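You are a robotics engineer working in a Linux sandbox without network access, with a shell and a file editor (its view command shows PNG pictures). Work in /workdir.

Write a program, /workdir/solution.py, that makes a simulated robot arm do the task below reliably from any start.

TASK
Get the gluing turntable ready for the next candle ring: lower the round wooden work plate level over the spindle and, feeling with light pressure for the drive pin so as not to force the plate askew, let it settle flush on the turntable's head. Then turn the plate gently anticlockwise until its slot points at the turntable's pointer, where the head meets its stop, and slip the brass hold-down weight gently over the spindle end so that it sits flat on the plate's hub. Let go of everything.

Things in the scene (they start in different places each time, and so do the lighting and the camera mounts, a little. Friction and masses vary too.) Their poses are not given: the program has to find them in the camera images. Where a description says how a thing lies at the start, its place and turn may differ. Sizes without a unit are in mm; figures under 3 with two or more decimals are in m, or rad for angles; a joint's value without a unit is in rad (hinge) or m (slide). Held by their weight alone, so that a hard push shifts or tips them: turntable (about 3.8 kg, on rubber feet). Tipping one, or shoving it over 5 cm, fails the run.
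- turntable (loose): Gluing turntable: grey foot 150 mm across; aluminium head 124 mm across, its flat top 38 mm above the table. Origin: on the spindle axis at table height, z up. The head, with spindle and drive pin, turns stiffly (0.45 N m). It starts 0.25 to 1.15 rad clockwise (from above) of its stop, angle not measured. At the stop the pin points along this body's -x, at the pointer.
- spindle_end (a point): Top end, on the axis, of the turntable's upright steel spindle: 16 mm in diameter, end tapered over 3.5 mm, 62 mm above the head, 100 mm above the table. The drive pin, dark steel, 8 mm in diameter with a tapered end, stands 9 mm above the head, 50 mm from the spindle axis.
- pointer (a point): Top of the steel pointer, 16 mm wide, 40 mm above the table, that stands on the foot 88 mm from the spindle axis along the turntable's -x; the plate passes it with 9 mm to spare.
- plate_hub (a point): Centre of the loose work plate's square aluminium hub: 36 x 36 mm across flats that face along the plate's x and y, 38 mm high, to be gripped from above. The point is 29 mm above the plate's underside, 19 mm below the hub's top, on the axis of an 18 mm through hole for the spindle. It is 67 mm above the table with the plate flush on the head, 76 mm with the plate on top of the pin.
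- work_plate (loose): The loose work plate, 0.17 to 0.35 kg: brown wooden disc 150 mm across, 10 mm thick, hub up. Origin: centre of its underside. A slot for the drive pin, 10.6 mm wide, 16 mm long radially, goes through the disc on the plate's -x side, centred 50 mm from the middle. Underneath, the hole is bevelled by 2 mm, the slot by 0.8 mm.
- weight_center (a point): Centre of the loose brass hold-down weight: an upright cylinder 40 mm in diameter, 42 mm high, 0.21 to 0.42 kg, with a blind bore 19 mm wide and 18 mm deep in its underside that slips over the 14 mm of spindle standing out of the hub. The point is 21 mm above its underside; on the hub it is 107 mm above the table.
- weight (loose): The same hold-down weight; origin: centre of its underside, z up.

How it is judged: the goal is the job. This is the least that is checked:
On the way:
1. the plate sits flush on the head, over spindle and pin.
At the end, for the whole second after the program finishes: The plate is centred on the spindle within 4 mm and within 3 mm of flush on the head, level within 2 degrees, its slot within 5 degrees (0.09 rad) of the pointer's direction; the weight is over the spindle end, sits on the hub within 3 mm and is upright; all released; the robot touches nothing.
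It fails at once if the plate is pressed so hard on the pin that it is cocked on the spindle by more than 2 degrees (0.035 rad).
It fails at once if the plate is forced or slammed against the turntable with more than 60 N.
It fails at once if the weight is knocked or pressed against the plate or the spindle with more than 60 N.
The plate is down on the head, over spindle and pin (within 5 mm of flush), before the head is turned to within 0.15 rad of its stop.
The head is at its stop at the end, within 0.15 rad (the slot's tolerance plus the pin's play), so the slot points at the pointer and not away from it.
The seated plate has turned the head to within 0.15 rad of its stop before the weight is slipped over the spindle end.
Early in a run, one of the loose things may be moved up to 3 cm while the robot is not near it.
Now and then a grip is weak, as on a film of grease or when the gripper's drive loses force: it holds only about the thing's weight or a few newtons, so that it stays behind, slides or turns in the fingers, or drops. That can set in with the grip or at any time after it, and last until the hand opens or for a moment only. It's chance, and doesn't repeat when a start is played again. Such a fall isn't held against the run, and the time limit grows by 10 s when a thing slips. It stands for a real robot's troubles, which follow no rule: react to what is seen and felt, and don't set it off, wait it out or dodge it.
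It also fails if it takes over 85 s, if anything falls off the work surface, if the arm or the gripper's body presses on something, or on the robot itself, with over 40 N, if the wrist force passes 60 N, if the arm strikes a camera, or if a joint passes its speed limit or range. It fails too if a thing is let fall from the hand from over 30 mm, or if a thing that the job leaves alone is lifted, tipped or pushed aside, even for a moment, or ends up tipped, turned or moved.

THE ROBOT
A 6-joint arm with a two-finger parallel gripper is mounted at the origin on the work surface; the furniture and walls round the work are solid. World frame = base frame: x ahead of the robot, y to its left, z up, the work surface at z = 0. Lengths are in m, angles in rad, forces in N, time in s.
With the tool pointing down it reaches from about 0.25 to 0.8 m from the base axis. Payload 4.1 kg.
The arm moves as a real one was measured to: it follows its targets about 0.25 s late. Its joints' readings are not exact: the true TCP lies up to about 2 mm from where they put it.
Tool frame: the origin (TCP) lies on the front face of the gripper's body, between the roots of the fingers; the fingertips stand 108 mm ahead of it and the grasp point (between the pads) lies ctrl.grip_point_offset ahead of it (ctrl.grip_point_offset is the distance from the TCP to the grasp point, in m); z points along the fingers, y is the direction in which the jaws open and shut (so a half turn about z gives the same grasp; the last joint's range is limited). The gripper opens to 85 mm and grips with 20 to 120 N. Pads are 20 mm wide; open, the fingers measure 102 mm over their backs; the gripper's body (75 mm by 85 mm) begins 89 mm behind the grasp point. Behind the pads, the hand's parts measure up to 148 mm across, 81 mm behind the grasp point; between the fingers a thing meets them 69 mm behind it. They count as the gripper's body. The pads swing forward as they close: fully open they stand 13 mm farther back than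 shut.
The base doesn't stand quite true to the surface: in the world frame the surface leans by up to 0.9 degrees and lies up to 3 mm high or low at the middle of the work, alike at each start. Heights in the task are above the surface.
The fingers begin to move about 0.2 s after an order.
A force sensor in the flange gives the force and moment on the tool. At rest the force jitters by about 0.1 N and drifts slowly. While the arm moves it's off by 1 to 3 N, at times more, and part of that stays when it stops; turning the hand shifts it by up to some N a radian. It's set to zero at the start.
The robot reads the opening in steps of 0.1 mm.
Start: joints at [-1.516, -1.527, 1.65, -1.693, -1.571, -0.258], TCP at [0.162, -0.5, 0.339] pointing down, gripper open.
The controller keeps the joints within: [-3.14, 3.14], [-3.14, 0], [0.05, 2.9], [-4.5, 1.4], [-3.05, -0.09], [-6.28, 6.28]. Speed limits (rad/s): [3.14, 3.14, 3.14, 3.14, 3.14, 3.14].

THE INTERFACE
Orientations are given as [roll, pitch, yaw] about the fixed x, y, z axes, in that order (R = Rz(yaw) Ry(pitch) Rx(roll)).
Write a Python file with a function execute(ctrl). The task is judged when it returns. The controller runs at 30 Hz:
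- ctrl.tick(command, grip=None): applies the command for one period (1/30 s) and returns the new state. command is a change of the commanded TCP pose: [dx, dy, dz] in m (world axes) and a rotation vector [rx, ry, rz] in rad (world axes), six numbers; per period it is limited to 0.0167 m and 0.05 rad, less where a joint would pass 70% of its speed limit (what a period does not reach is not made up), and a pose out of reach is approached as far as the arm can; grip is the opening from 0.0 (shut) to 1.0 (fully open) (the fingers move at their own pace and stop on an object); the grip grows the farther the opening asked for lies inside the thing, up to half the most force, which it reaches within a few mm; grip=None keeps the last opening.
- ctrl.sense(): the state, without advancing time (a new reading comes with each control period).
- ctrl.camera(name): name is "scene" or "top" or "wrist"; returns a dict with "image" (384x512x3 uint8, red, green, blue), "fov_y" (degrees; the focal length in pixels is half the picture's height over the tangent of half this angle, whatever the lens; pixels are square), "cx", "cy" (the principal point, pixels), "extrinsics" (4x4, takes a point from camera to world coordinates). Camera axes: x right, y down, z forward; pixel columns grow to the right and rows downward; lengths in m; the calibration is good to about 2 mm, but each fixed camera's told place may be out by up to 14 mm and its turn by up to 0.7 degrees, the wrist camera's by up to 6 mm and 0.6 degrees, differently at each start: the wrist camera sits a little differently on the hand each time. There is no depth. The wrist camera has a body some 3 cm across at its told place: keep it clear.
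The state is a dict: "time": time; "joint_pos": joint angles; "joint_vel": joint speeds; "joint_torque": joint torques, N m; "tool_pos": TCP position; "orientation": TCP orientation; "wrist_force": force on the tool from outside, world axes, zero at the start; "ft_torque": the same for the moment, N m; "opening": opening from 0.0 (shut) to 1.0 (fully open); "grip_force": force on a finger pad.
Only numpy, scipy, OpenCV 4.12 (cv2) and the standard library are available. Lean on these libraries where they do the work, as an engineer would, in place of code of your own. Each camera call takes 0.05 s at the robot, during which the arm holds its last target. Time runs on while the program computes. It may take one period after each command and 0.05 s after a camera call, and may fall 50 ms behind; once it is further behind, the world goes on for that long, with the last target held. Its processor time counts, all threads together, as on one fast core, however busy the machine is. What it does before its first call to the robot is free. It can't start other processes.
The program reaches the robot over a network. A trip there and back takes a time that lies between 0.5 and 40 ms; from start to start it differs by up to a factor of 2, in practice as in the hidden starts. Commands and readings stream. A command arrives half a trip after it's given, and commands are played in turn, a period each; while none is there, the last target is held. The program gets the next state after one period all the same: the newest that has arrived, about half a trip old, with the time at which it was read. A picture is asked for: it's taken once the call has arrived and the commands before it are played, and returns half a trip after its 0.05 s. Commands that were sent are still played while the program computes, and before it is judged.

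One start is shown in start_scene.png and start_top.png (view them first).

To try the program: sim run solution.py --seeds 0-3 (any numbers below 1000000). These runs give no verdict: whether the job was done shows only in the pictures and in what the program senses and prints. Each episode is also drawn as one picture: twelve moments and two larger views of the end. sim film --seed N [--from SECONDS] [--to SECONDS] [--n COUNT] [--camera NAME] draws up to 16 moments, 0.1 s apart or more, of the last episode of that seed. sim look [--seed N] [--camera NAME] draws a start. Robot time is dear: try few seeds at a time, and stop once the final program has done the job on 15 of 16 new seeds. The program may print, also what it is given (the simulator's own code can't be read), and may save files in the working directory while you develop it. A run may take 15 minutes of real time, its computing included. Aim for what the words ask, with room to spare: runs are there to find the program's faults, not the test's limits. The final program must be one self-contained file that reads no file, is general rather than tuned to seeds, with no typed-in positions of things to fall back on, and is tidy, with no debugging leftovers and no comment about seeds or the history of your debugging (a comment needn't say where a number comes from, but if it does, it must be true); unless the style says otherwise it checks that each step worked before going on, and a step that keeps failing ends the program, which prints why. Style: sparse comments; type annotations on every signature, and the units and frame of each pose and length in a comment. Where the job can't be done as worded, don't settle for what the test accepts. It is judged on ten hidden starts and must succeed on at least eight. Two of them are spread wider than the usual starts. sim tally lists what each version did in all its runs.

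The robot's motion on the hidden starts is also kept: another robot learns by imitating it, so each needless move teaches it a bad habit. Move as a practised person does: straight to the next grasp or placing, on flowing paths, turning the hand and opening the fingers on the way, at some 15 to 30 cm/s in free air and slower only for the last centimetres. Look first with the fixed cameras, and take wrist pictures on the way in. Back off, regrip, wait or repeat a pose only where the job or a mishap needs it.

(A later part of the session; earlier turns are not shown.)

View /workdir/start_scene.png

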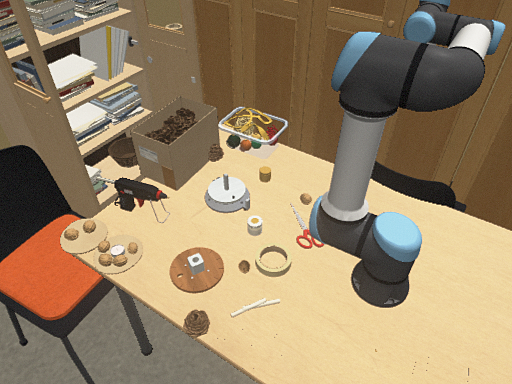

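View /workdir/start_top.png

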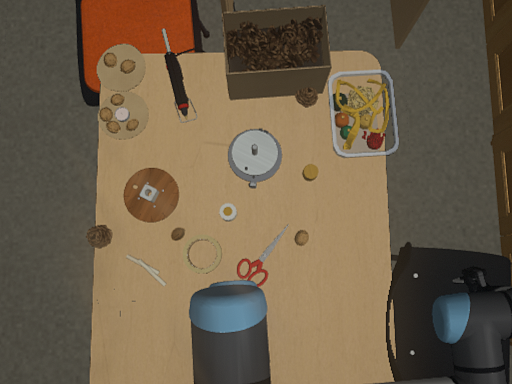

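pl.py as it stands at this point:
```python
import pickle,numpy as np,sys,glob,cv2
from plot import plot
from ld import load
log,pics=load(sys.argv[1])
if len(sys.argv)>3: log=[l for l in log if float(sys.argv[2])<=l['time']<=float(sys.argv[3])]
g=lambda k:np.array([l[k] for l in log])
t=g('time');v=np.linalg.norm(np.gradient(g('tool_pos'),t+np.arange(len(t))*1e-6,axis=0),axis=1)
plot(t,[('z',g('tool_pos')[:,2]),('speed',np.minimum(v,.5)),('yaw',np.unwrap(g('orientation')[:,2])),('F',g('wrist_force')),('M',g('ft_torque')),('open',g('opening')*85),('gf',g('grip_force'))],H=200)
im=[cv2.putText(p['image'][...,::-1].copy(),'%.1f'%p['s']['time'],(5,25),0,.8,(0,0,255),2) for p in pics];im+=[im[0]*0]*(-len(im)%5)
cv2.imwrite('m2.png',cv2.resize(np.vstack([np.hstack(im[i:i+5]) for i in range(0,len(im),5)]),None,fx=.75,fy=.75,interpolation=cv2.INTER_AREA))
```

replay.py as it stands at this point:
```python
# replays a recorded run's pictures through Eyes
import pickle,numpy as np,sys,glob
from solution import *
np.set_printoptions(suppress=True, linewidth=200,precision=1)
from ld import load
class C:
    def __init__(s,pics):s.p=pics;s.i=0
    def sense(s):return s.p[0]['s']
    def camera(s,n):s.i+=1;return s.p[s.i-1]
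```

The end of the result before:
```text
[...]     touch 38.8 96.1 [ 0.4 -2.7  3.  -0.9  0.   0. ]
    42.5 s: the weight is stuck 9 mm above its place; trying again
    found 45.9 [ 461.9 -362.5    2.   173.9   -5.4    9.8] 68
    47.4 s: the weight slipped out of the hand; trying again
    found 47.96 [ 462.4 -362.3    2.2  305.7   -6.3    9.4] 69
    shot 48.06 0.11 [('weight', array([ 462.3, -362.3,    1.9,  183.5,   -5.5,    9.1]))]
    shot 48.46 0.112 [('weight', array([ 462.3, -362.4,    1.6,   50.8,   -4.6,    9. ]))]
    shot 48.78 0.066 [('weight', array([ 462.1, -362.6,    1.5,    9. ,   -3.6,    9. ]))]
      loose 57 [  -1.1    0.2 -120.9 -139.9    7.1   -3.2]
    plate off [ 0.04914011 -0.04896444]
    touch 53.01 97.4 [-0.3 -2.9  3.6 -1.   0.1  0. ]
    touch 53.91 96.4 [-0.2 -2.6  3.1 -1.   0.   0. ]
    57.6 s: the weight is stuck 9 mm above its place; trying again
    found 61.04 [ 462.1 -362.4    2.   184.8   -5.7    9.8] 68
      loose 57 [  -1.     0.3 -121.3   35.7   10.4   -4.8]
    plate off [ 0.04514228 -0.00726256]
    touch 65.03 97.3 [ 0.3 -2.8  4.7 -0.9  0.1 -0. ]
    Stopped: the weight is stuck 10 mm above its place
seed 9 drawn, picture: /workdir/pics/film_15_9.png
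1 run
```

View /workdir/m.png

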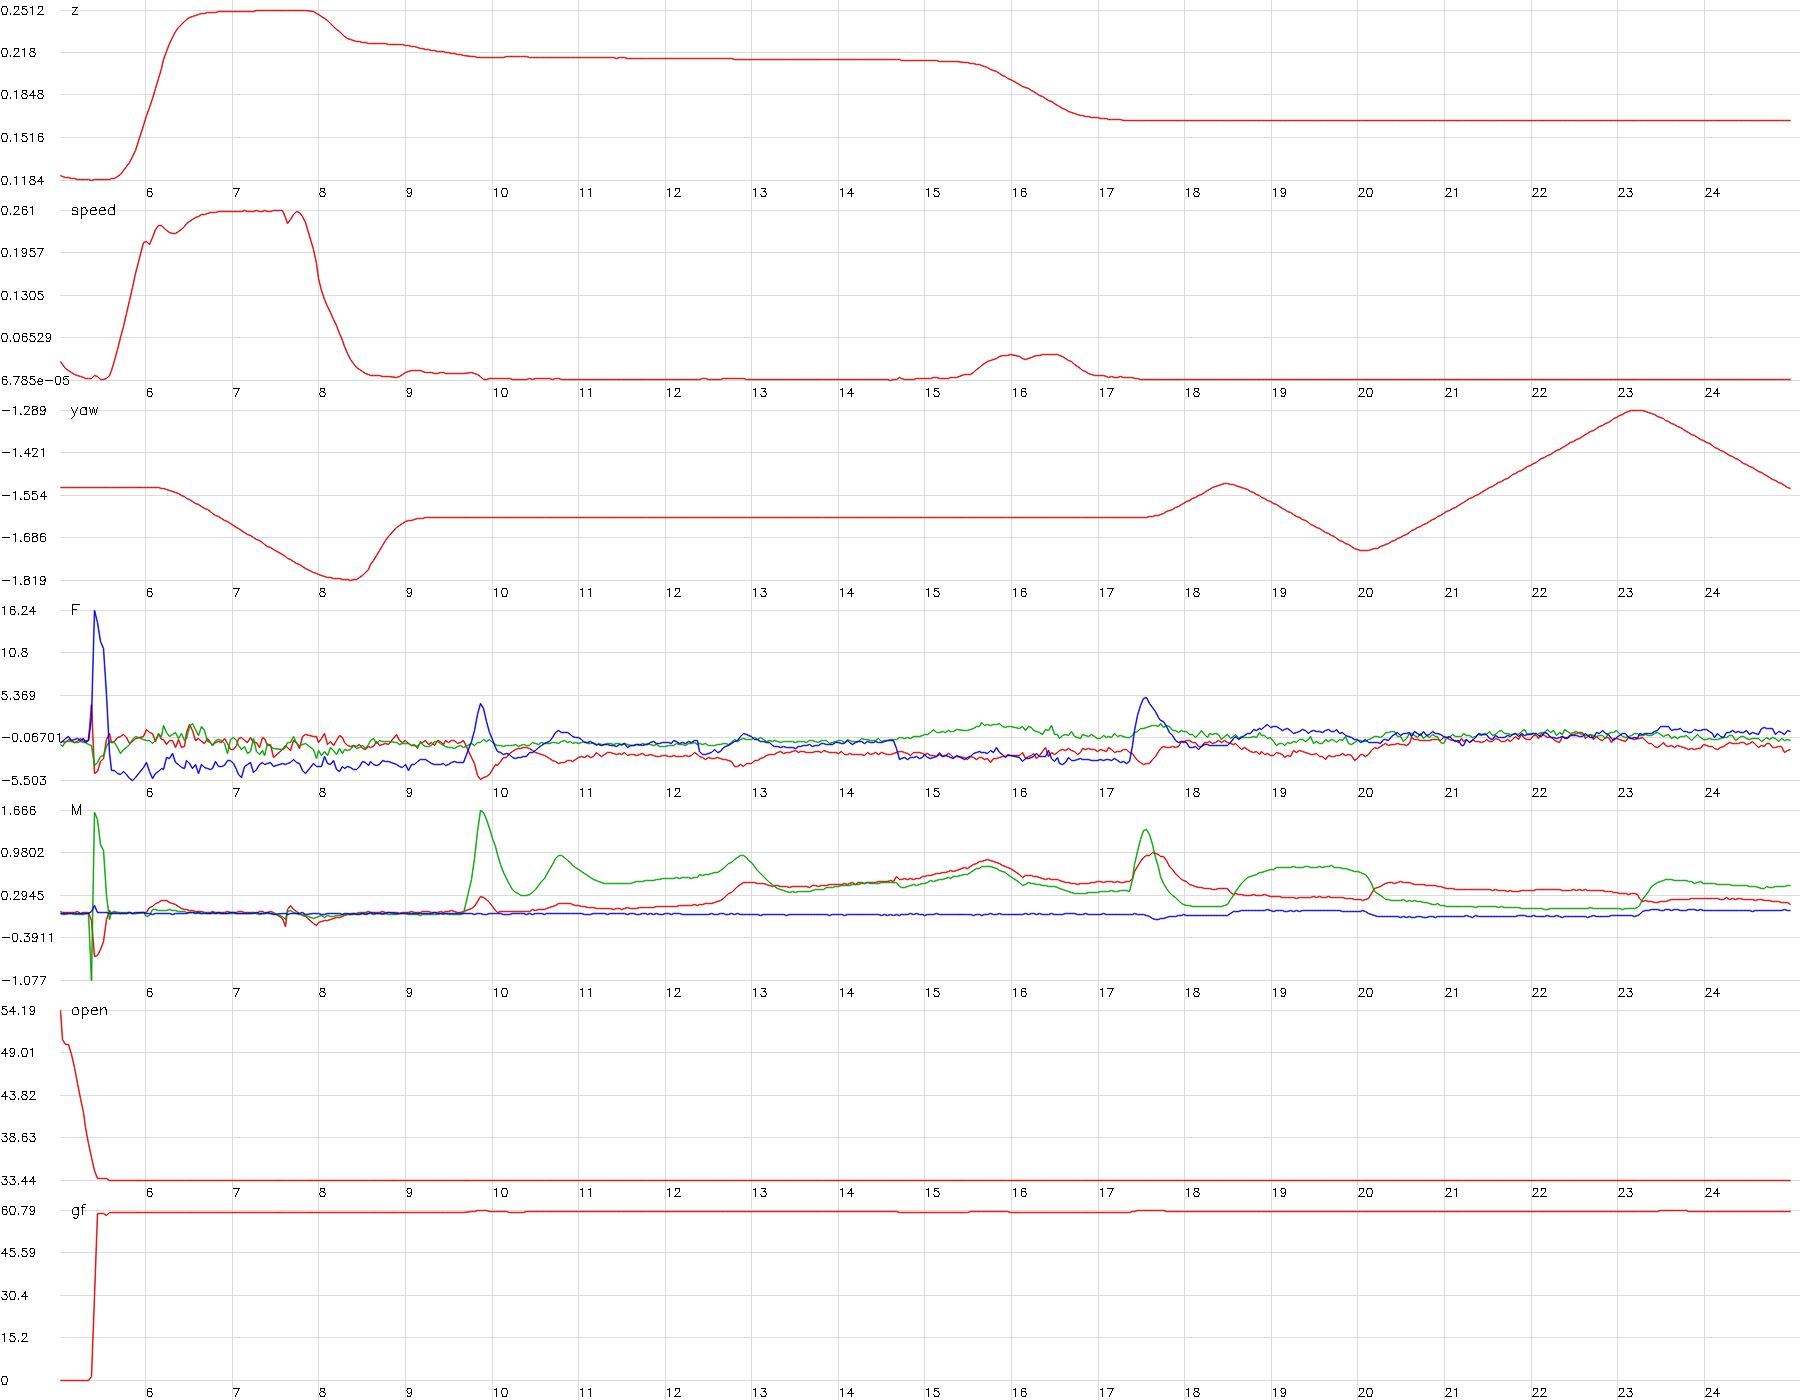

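```bash
cd /workdir; python3 pl.py 10 33 49; sed 's/0 and print(.cal/print("cal"+'"'"'/' solution.py > sol_dbg.py; cat > t11.py <<'E'
from replay import *
from sol_dbg import *
log,pics=load(sys.argv[1]);c=C(pics);e=Eyes(Arm(c));e.survey((TURNTABLE,PLATE,WEIGHT));ims=[]
while c.i<len(pics):
    p=pics[c.i];e.arm.state=p['s'];s=e.snap();h=e.hand(s);d=apart(h[:3,3],e.poses[TURNTABLE])
    held=p['s']['grip_force']>5
    if held:
        e.untouched.discard(PLATE)
        if d<.02:break
        s.hide(pose_of(h@matrix(np.array([0,0,-.12,0,0,0]))),.077,.01)
    for t in (TURNTABLE,) if held else (TURNTABLE,PLATE):
        if apart(h[:3,3],e.poses[t])<(.17 if held else .125) and e.locate(s,t):
            print(p['s']['time'],t.name,e.poses[t]*1e3)
            ed=e.sightings[-1][2];im=p['image'][...,::-1].copy()
            for u in s.project(apply(matrix(e.poses[t]),ed.points)):cv2.circle(im,tuple(u.round().astype(int)),1,(0,0,255))
            ims.append(im)
            if held or t is PLATE:e.calibrate()
ims+=[ims[0]*0]*(-len(ims)%4);cv2.imwrite('m2.png',np.vstack([np.hstack(ims[i:i+4]) for i in range(0,len(ims),4)]))
E
python3 t11.py 10; python3 - <<'E'
from replay import *
np.set_printoptions(precision=2)
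log,_=load(10)
for l in log:
    if 34.2<l['time']<35.2 or 46.6<l['time']<47.5:print('%.2f z %.1f gap %.1f gf %.1f'%(l['time'],l['tool_pos'][2]*1e3,l['opening']*85,l['grip_force']),l['wrist_force'])
E
```

View /workdir/m.png

View /workdir/m2.png

```text
2.325 turntable [ 534.6 -144.    -0.2  -84.2   -1.5    8.7]
2.7167 turntable [ 535.2 -144.2   -0.4  -45.2   -1.6    9. ]
3.7833 plate [  402.5   302.5    -2.3 -3101.1    -2.7     9.2]
cal [   -1.5    -0.6    -1.2    -2.6    -2.2     4.7    -5.      8.9    -0.     -0.     -0.1    -4.6   534.8  -144.2    -0.6   -61.8   403.1   303.4    -2.2 -3102.9] [('pa', 48), ('tu', 65), ('tu', 72), ('pl', 85)] 0.28
4.1833 plate [  403.7   301.4    -1.5 -3102.5    -4.     10.7]
cal [   -0.7     0.4    -1.3     3.7    -6.3     4.5    -5.8     9.2     0.     -0.     -0.1    -2.2   535.5  -145.2    -0.3   -71.2   404.1   300.6    -1.8 -3106.4] [('pa', 48), ('tu', 65), ('tu', 72), ('pl', 85), ('pl', 116)] 0.4
4.4417 plate [  404.2   300.3    -1.7 -3098.6    -7.4     9.6]
cal [   -0.5     0.5    -1.4     4.3    -7.5     4.     -6.8     8.8     0.     -0.     -0.1    -1.    535.7  -145.3    -0.1   -69.3   404.3   300.4    -1.8 -3100.7] [('pa', 48), ('tu', 65), ('tu', 72), ('pl', 85), ('pl', 116), ('pl', 118)] 0.41
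7.5417 turntable [ 535.7 -147.8   -0.3  -69.4   -6.9    8.9]
cal [   -0.5     0.6    -1.4     5.     -6.5     5.1    -7.      9.8     0.     -0.1    -0.1    -2.2   535.3  -145.6    -0.2   -80.    404.    300.3    -1.8 -3102.7] [('pa', 48), ('tu', 65), ('tu', 72), ('pl', 85), ('pl', 116), ('pl', 118), ('tu', 37)] 2.23
cal [   -0.4     0.5    -1.3     4.4    -7.7     4.8    -6.9     9.      0.     -0.     -0.1    -1.8   535.5  -147.8    -0.1   -69.2   404.3   300.4    -1.8 -3101.9] [('pa', 48), ('pl', 85), ('pl', 116), ('pl', 118), ('tu', 37)] 0.37
7.9 turntable [ 535.  -147.6   -0.4  -69.1   -6.8    9.1]
cal [   -0.5     0.6    -1.3     4.6    -6.9     7.     -7.2     9.7    -0.     -0.     -0.1    -4.3   534.8  -147.7     0.3    -3.7   404.3   300.4    -1.8 -3104.2] [('pa', 48), ('pl', 85), ('pl', 116), ('pl', 118), ('tu', 37), ('tu', 33)] 0.37
34.21 z 119.4 gap 54.0 gf 0.0 [-1.49  2.23 -0.94]
34.24 z 118.8 gap 54.0 gf 0.0 [-1.42  2.11 -0.68]
34.27 z 118.3 gap 52.9 gf 0.0 [-0.99  2.59 -0.41]
34.31 z 118.0 gap 51.1 gf 0.0 [-1.14  2.34 -0.66]
34.34 z 117.7 gap 49.3 gf 0.0 [-1.05  1.85 -0.54]
34.38 z 117.5 gap 47.5 gf 0.0 [-0.94  2.24 -0.36]
34.41 z 117.3 gap 45.7 gf 0.0 [-1.02  2.33 -0.35]
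34.44 z 117.2 gap 43.7 gf 0.0 [-1.47  2.28 -0.47]
34.48 z 117.1 gap 42.0 gf 0.0 [-1.51  2.35 -0.35]
34.51 z 117.0 gap 40.2 gf 0.0 [-1.36  2.74 -0.68]
34.54 z 117.0 gap 38.5 gf 20.4 [-5.23  6.97 13.6 ]
34.58 z 117.3 gap 37.2 gf 45.6 [-4.92  5.92 13.55]
34.61 z 117.5 gap 36.6 gf 59.4 [-2.    3.84  8.26]
34.64 z 117.5 gap 36.6 gf 59.5 [-2.96  4.51 10.51]
34.67 z 117.5 gap 36.6 gf 59.5 [-2.84  4.34  9.5 ]
34.71 z 117.6 gap 36.6 gf 59.3 [-1.6   3.38  5.79]
34.74 z 117.7 gap 36.4 gf 60.1 [ 0.24  1.19 -1.46]
34.77 z 117.9 gap 36.4 gf 60.5 [-1.04  2.57 -5.62]
34.81 z 118.5 gap 36.4 gf 60.5 [-1.33  2.31 -5.73]
34.84 z 119.7 gap 36.4 gf 60.5 [-1.41  2.34 -6.01]
34.88 z 121.5 gap 36.4 gf 60.5 [-1.25  2.54 -6.23]
34.91 z 123.9 gap 36.4 gf 60.5 [-1.01  1.39 -5.7 ]
34.94 z 127.0 gap 36.4 gf 60.5 [-1.91  1.88 -5.14]
34.98 z 130.7 gap 36.4 gf 60.5 [-2.02  3.15 -5.84]
35.01 z 135.1 gap 36.4 gf 60.5 [-1.9   2.12 -5.97]
35.04 z 140.2 gap 36.4 gf 60.5 [-1.82  1.6  -6.06]
35.14 z 159.6 gap 36.4 gf 60.5 [-2.8   2.37 -4.62]
35.17 z 166.9 gap 36.4 gf 60.5 [-2.81  1.72 -2.82]
46.63 z 120.1 gap 43.7 gf 0.0 [-1.52  2.4  -0.19]
46.67 z 120.1 gap 42.0 gf 0.0 [-1.83  2.48 -0.47]
46.70 z 120.0 gap 40.2 gf 0.2 [-1.82  2.41  0.22]
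46.73 z 120.1 gap 38.5 gf 19.2 [-4.99  6.68 13.36]
46.77 z 120.4 gap 37.2 gf 43.1 [-4.77  5.89 13.34]
46.80 z 120.6 gap 36.3 gf 59.5 [-2.63  3.94  6.61]
46.83 z 120.6 gap 36.3 gf 59.6 [-3.13  4.03  8.89]
46.87 z 120.7 gap 36.3 gf 59.6 [-2.85  3.78  8.  ]
46.90 z 120.7 gap 36.3 gf 59.9 [-1.49  2.31  2.95]
46.93 z 120.8 gap 36.3 gf 60.1 [-1.12  1.61 -1.93]
46.97 z 121.1 gap 36.1 gf 60.4 [-1.34  2.21 -4.8 ]
47.00 z 121.7 gap 36.1 gf 60.4 [-2.11  2.31 -5.02]
47.03 z 122.9 gap 36.0 gf 60.4 [-1.69  2.58 -5.74]
47.07 z 124.8 gap 35.8 gf 60.3 [-1.13  2.59 -5.36]
47.10 z 127.2 gap 35.7 gf 60.3 [-1.37  1.76 -4.08]
47.13 z 130.3 gap 35.4 gf 60.3 [-0.61  2.2  -4.11]
47.17 z 134.0 gap 35.1 gf 60.3 [-1.74  2.28 -4.99]
47.20 z 138.4 gap 34.6 gf 60.2 [-1.52  2.78 -4.81]
47.23 z 143.5 gap 33.7 gf 60.1 [-0.95  2.33 -3.7 ]
47.33 z 161.3 gap 30.0 gf 0.0 [-1.54  2.55 -1.1 ]
47.36 z 168.7 gap 30.0 gf 0.0 [-2.28  3.02  0.59]
47.39 z 175.9 gap 30.0 gf 0.0 [-2.3   1.83 -1.48]
47.42 z 183.1 gap 30.0 gf 0.0 [-1.46  1.52 -1.4 ]
47.46 z 190.8 gap 30.0 gf 0.0 [-0.7   1.66  0.47]
47.49 z 198.1 gap 30.0 gf 0.0 [0.14 1.49 0.63]
```

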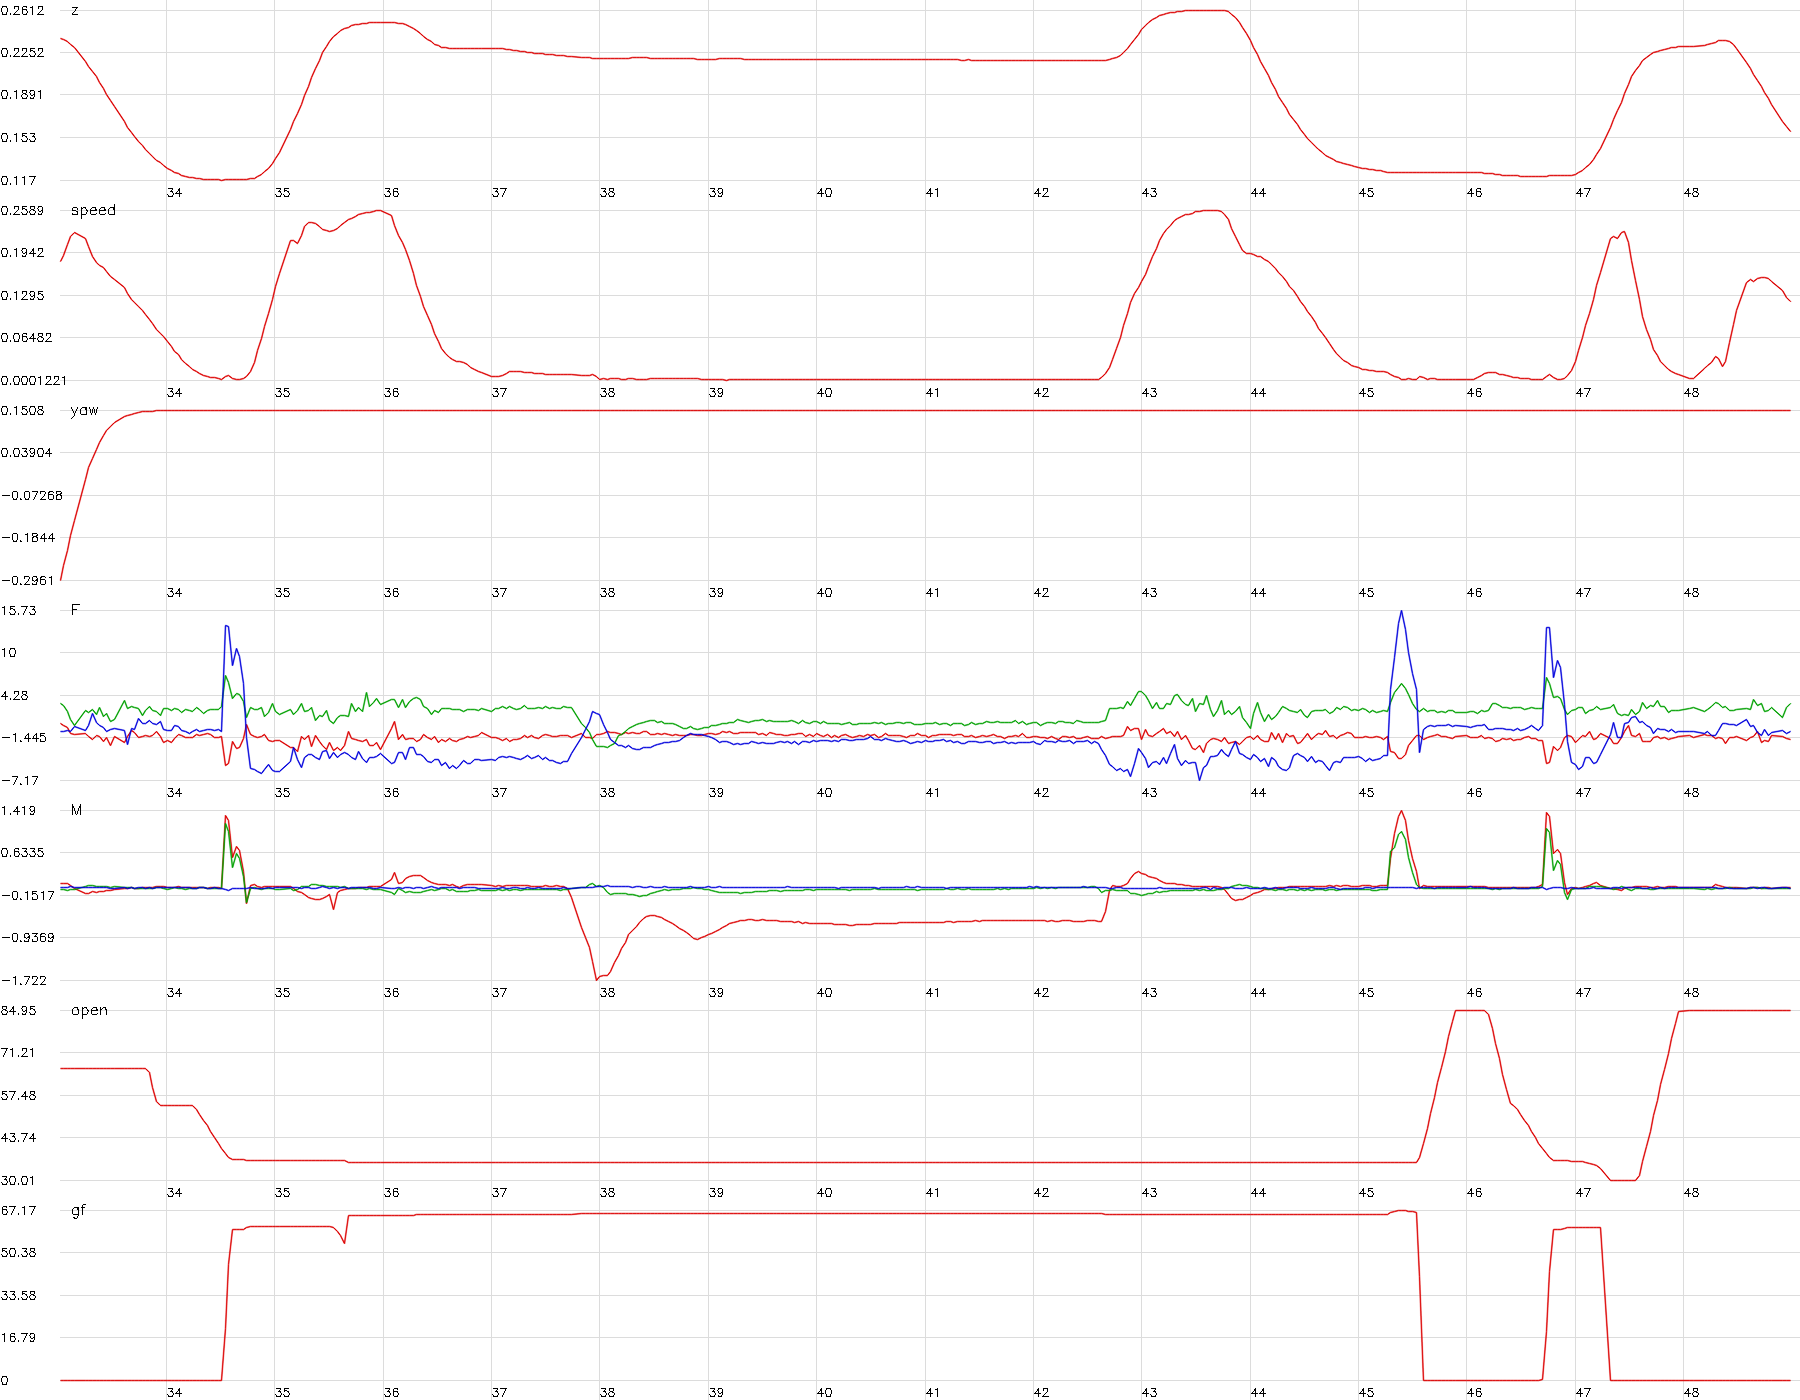

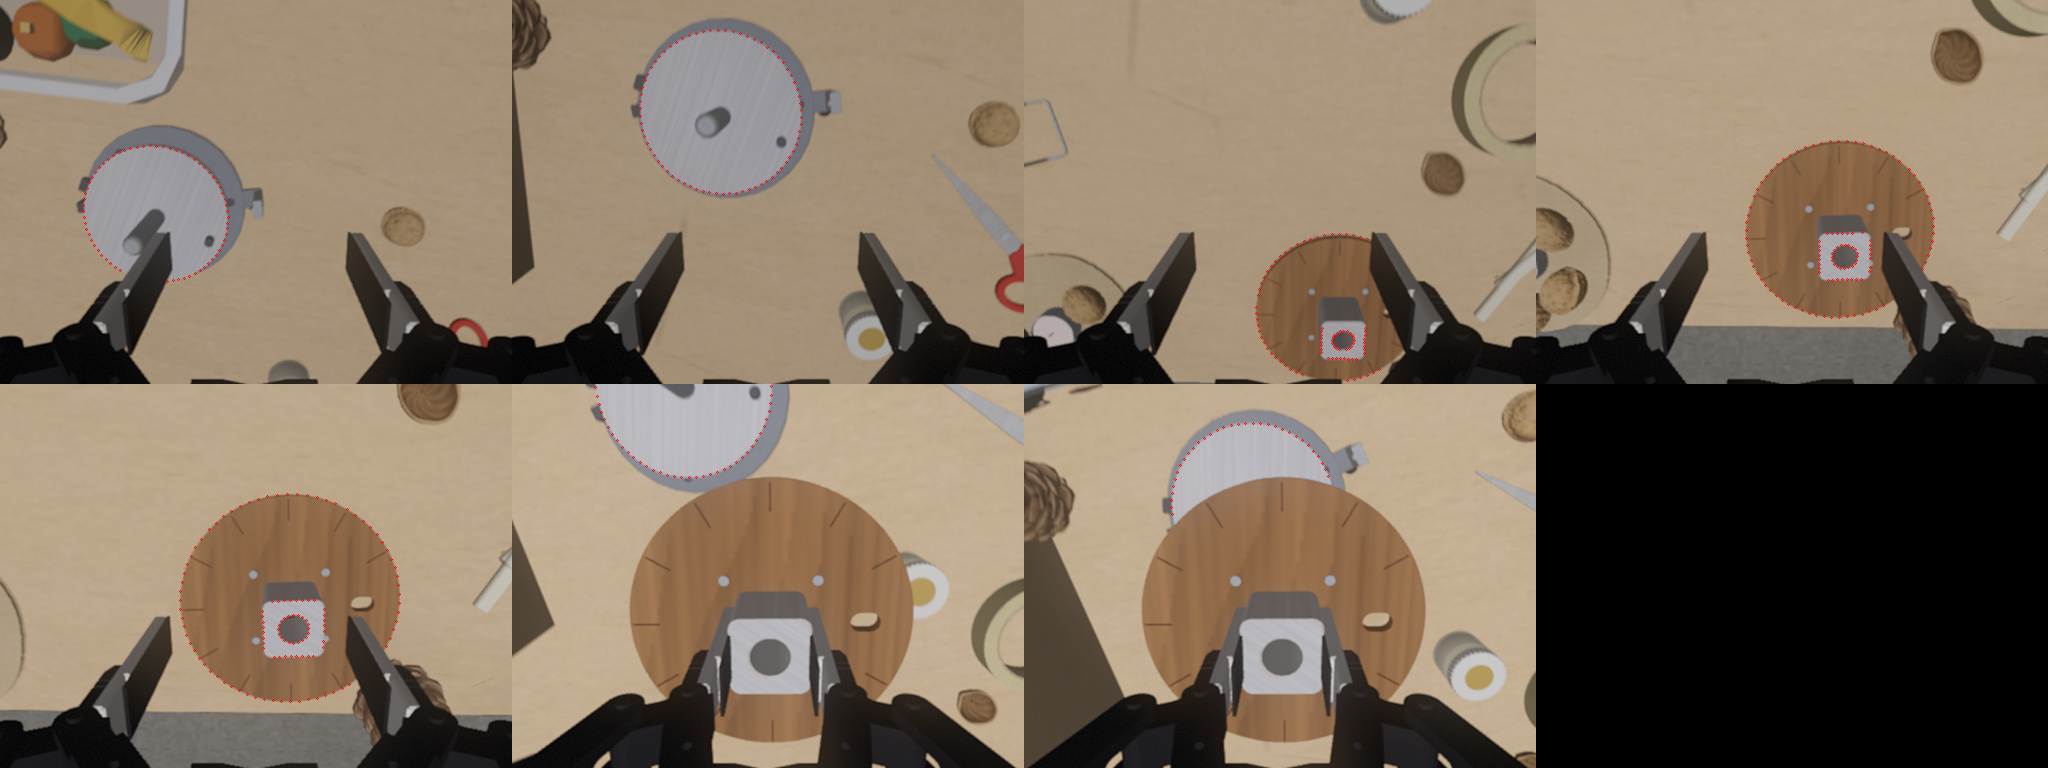

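```bash
cd /workdir; sim tally; cat > t12.py <<'E'
from replay import *
def fr(s):
    T=np.eye(4);T[:3,:3]=Rotation.from_euler('xyz',s['orientation']).as_matrix();T[:3,3]=s['tool_pos'];return T
for k in (0,1,2,3,4,6,7,8,9,10):
    log,pics=load(k);c=C(pics);e=Eyes(Arm(c));e.survey((TURNTABLE,PLATE,WEIGHT));e.forget=lambda *a,**k:None;S=[]
    while c.i<len(pics):
        p=pics[c.i];e.arm.state=p['s'];s=e.snap();h=e.hand(s);d=apart(h[:3,3],e.poses[TURNTABLE]);held=p['s']['grip_force']>5
        a,b=log[p['i']-2],p['s'];dt=b['time']-a['time'];s.v=(b['tool_pos']-a['tool_pos'])/dt;s.w=Rotation.from_matrix(fr(b)[:3,:3]@fr(a)[:3,:3].T).as_rotvec()/dt;s.h=h[:3,3]
        if held:
            if d<.02:break
            s.hide(pose_of(h@matrix(np.array([0,0,-.12,0,0,0]))),.077,.01)
        for t in (TURNTABLE,) if held else (TURNTABLE,PLATE):
            old=e.poses[t].copy()
            if apart(h[:3,3],old)<(.17 if held else .125) and e.locate(s,t) and apart(old,e.poses[t])>.008:
                e.sightings=[x for x in e.sightings[:-1] if x[0] is not t]+e.sightings[-1:]
    for mode in (0,1,2):
        def mis(v,t,s,ed,fr):
            if t is PADS:return s.misfit(ed,e.hand(s)@matrix(np.r_[v[8:12],0,0]),e.camera(s,v[:6]))
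            P=apply(fr[t],ed.points);cam=e.camera(s,v[:6]);row=s.project(P,cam)[:,1:]/384-.5
            P=P+(s.v+np.cross(s.w,P-s.h))*(v[20]*(mode>0)+v[21]*row*(mode>1))
            return (s.project(P,cam)*ed.normals).sum(1)-ed.offsets
        def res(v,raw=0):
            fr={TURNTABLE:matrix(np.r_[v[12:16],v[6:8]]),PLATE:matrix(np.r_[v[16:20],v[6:8]])}
            r=[mis(v,*x,fr) for x in e.sightings]
            return r if raw else np.r_[soft(np.concatenate(r),.6),v[:12]/[.004,.004,.004,.006,.006,.012,.02,.02,.0003,.0003,.001,.01],(v[15]-e.anchors[TURNTABLE][3])/.01,v[20:]/.03]
        o=least_squares(res,np.r_[e.mount,e.lean,0,0,0,0,e.anchors[TURNTABLE][:4],e.anchors[PLATE][:4],0,0],x_scale=.001);x=o.x*1e3
        print(k,mode,len(e.sightings),round(o.cost),'rot',x[3:6],'lean',x[6:8],'pad',x[8:12],'tt',x[12:15],'plz',x[18].round(1),'tau',x[20:])
E
OMP_NUM_THREADS=1 python3 t12.py
```

```text
version 1, cap.py: 1 runs, on seeds 0; peak wrist force 0 N, highest fall 0 mm
version 2, probe.py: 1 runs, on seeds 0; peak wrist force 38 N, highest fall 0 mm
version 3, dev.py: 1 runs, on seeds 1; peak wrist force 18 N, highest fall 0 mm
version 4, dev.py: 6 runs, on seeds 2-7; peak wrist force 66 N, highest fall 0 mm
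version 5, dev.py: 1 runs, on seeds 20; peak wrist force 14 N, highest fall 0 mm
version 6, dev.py: 3 runs, on seeds 3-4,20; peak wrist force 18 N, highest fall 0 mm
version 7, dev.py: 1 runs, on seeds 8; peak wrist force 14 N, highest fall 1 mm
version 8, dev.py: 1 runs, on seeds 9; peak wrist force 14 N, highest fall 0 mm
The program as it stands hasn't run.
0 0 7 54 rot [ 7.1 -1.1 11. ] lean [-1.8 10.2] pad [-0.6 -0.1 -0.  -5.2] tt [587.4 -43.1  -1.2] plz -1.6 tau [0. 0.]
0 1 7 54 rot [ 6.8 -1.4 10.8] lean [-1.3 10.1] pad [-0.5 -0.  -0.  -4.9] tt [587.4 -43.1  -1.2] plz -1.6 tau [0.2 0. ]
0 2 7 53 rot [ 5.2 -1.  11.7] lean [-0.5 11.6] pad [-0.5 -0.1 -0.  -6.2] tt [587.2 -43.1  -1.4] plz -1.6 tau [0.4 1.7]
1 0 7 66 rot [ 4.9 -1.3  6. ] lean [-1.8 12.5] pad [-0.3 -0.1 -0.4 -9.3] tt [ 540.6 -133.6   -0.8] plz -3.4 tau [0. 0.]
1 1 7 62 rot [ 3.1 -0.5  5.8] lean [-0.3 12.4] pad [-0.2 -0.2 -0.5 -9.3] tt [ 540.4 -133.4   -1.1] plz -3.2 tau [0.9 0. ]
1 2 7 56 rot [-2.1  0.1  6.9] lean [ 5.6 10.6] pad [ -0.1  -0.1  -0.4 -11.1] tt [ 540.4 -132.8   -1.3] plz -3.0 tau [2.5 5.8]
2 0 7 118 rot [11.3  2.5  7. ] lean [-15.8   5.1] pad [ -0.2   0.   -0.2 -17.3] tt [598.9  16.4   1.9] plz -3.3 tau [0. 0.]
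2 1 7 84 rot [6.5 1.  5.1] lean [-13.3   9.4] pad [ -0.2   0.2  -0.2 -14.7] tt [598.4  17.8  -0.7] plz -2.7 tau [4.2 0. ]
2 2 7 84 rot [6.9 1.2 5.1] lean [-13.7   9. ] pad [ -0.2   0.2  -0.2 -14.8] tt [598.4  17.8  -0.7] plz -2.7 tau [ 4.  -0.5]
3 0 8 76 rot [ 5.6 -2.8 13.3] lean [-0.8  9.6] pad [-0.8  0.1  0.  -7.7] tt [552.5 -37.6   0.6] plz -2.3 tau [0. 0.]
3 1 8 74 rot [ 3.6 -2.  12.9] lean [1.1 9.5] pad [-0.7 -0.   0.1 -7.6] tt [552.2 -37.4   0.6] plz -2.1 tau [0.9 0. ]
3 2 8 74 rot [ 2.6 -1.7 13.4] lean [2.2 9.5] pad [-0.6  0.   0.1 -8.4] tt [552.2 -37.4   0.6] plz -2.0 tau [1.1 1.4]
4 0 8 145 rot [ 3.4 -9.2 10.1] lean [-0.2  2.7] pad [-0.2 -0.2 -0.2 -0.5] tt [596.4 -96.8   0.5] plz -2.7 tau [0. 0.]
4 1 8 142 rot [  3.5 -11.6   9.4] lean [-2.5  2. ] pad [-0.3 -0.3 -0.2  1.9] tt [596.8 -96.8   0.9] plz -2.9 tau [-1.  0.]
4 2 8 142 rot [  3.4 -11.5   9.7] lean [-2.3  2. ] pad [-0.3 -0.3 -0.2  1.4] tt [596.8 -96.8   0.8] plz -2.9 tau [-0.9  0.5]
6 0 8 80 rot [ 7.7 -4.6 11.8] lean [-2.6  7.7] pad [-0.5 -0.1 -0.4 -3. ] tt [ 562.4 -117.6    0.2] plz -2.4 tau [0. 0.]
6 1 8 76 rot [ 5.2 -6.  11.4] lean [0.1 6.4] pad [-0.2  0.4 -0.4 -2.6] tt [ 563.  -117.6    0.1] plz -2.3 tau [1.3 0. ]
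6 2 8 73 rot [ 2.4 -5.1 12.4] lean [2.8 7.7] pad [-0.   0.3 -0.4 -4. ] tt [ 562.7 -117.3   -0.3] plz -2.2 tau [1.9 3.3]
7 0 7 57 rot [ 2.3 -2.7 13.8] lean [1.6 8.9] pad [-0.1 -0.   0.  -8.7] tt [ 585.1 -101.6    0.5] plz -1.8 tau [0. 0.]
7 1 7 57 rot [ 2.1 -2.7 13.5] lean [1.9 9. ] pad [-0.1 -0.   0.  -8.4] tt [ 585.1 -101.5    0.5] plz -1.8 tau [0.2 0. ]
7 2 7 53 rot [-1.7 -4.6 13. ] lean [6.5 9.5] pad [-0.1 -0.   0.  -6.8] tt [ 585.  -100.8    0.2] plz -1.5 tau [2. 6.]
8 0 7 82 rot [ 8.2  1.6 11.6] lean [8.7 5.7] pad [ 0.3  0.5  0.2 -9.3] tt [579.8  13.7   3. ] plz -0.7 tau [0. 0.]
8 1 7 77 rot [ 7.9  3.6 12.7] lean [6.5 4.8] pad [  0.1   0.5   0.1 -11.6] tt [579.6  13.8   4.4] plz -0.9 tau [-1.1  0. ]
8 2 7 77 rot [ 7.6  3.2 12.5] lean [6.7 5.3] pad [  0.1   0.5   0.  -11.1] tt [579.5  13.8   4.4] plz -0.9 tau [-0.8  1.4]
9 0 8 110 rot [13.9 -5.4  3.8] lean [-10.8   8.4] pad [-0.4 -0.3  0.  -7.1] tt [540.5  41.9   1.8] plz -2.5 tau [0. 0.]
9 1 8 58 rot [ 7.3 -6.2  3.2] lean [-4.5  9.5] pad [-0.2  0.1 -0.2 -6.7] tt [540.8  43.4  -0.4] plz -2.3 tau [3.9 0. ]
9 2 8 58 rot [ 7.6 -6.2  3.1] lean [-4.7  9.3] pad [-0.2  0.1 -0.2 -6.6] tt [540.8  43.4  -0.4] plz -2.3 tau [ 3.8 -0.3]
10 0 8 131 rot [ 8.2 -2.9  8.7] lean [-15.4  14.7] pad [-0.3 -0.9  0.1 -7.7] tt [ 533.7 -146.5    0.3] plz -1.5 tau [0. 0.]
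10 1 8 61 rot [-0.3 -7.7  7.4] lean [-6.8  9.7] pad [-0.4  0.  -0.  -5. ] tt [ 534.9 -145.4    0.1] plz -1.0 tau [4.8 0. ]
10 2 8 60 rot [-2.1 -7.2  8.2] lean [-4.8 10.3] pad [-0.3 -0.  -0.  -6.1] tt [ 534.7 -145.2   -0.2] plz -0.8 tau [5.3 2.2]
```

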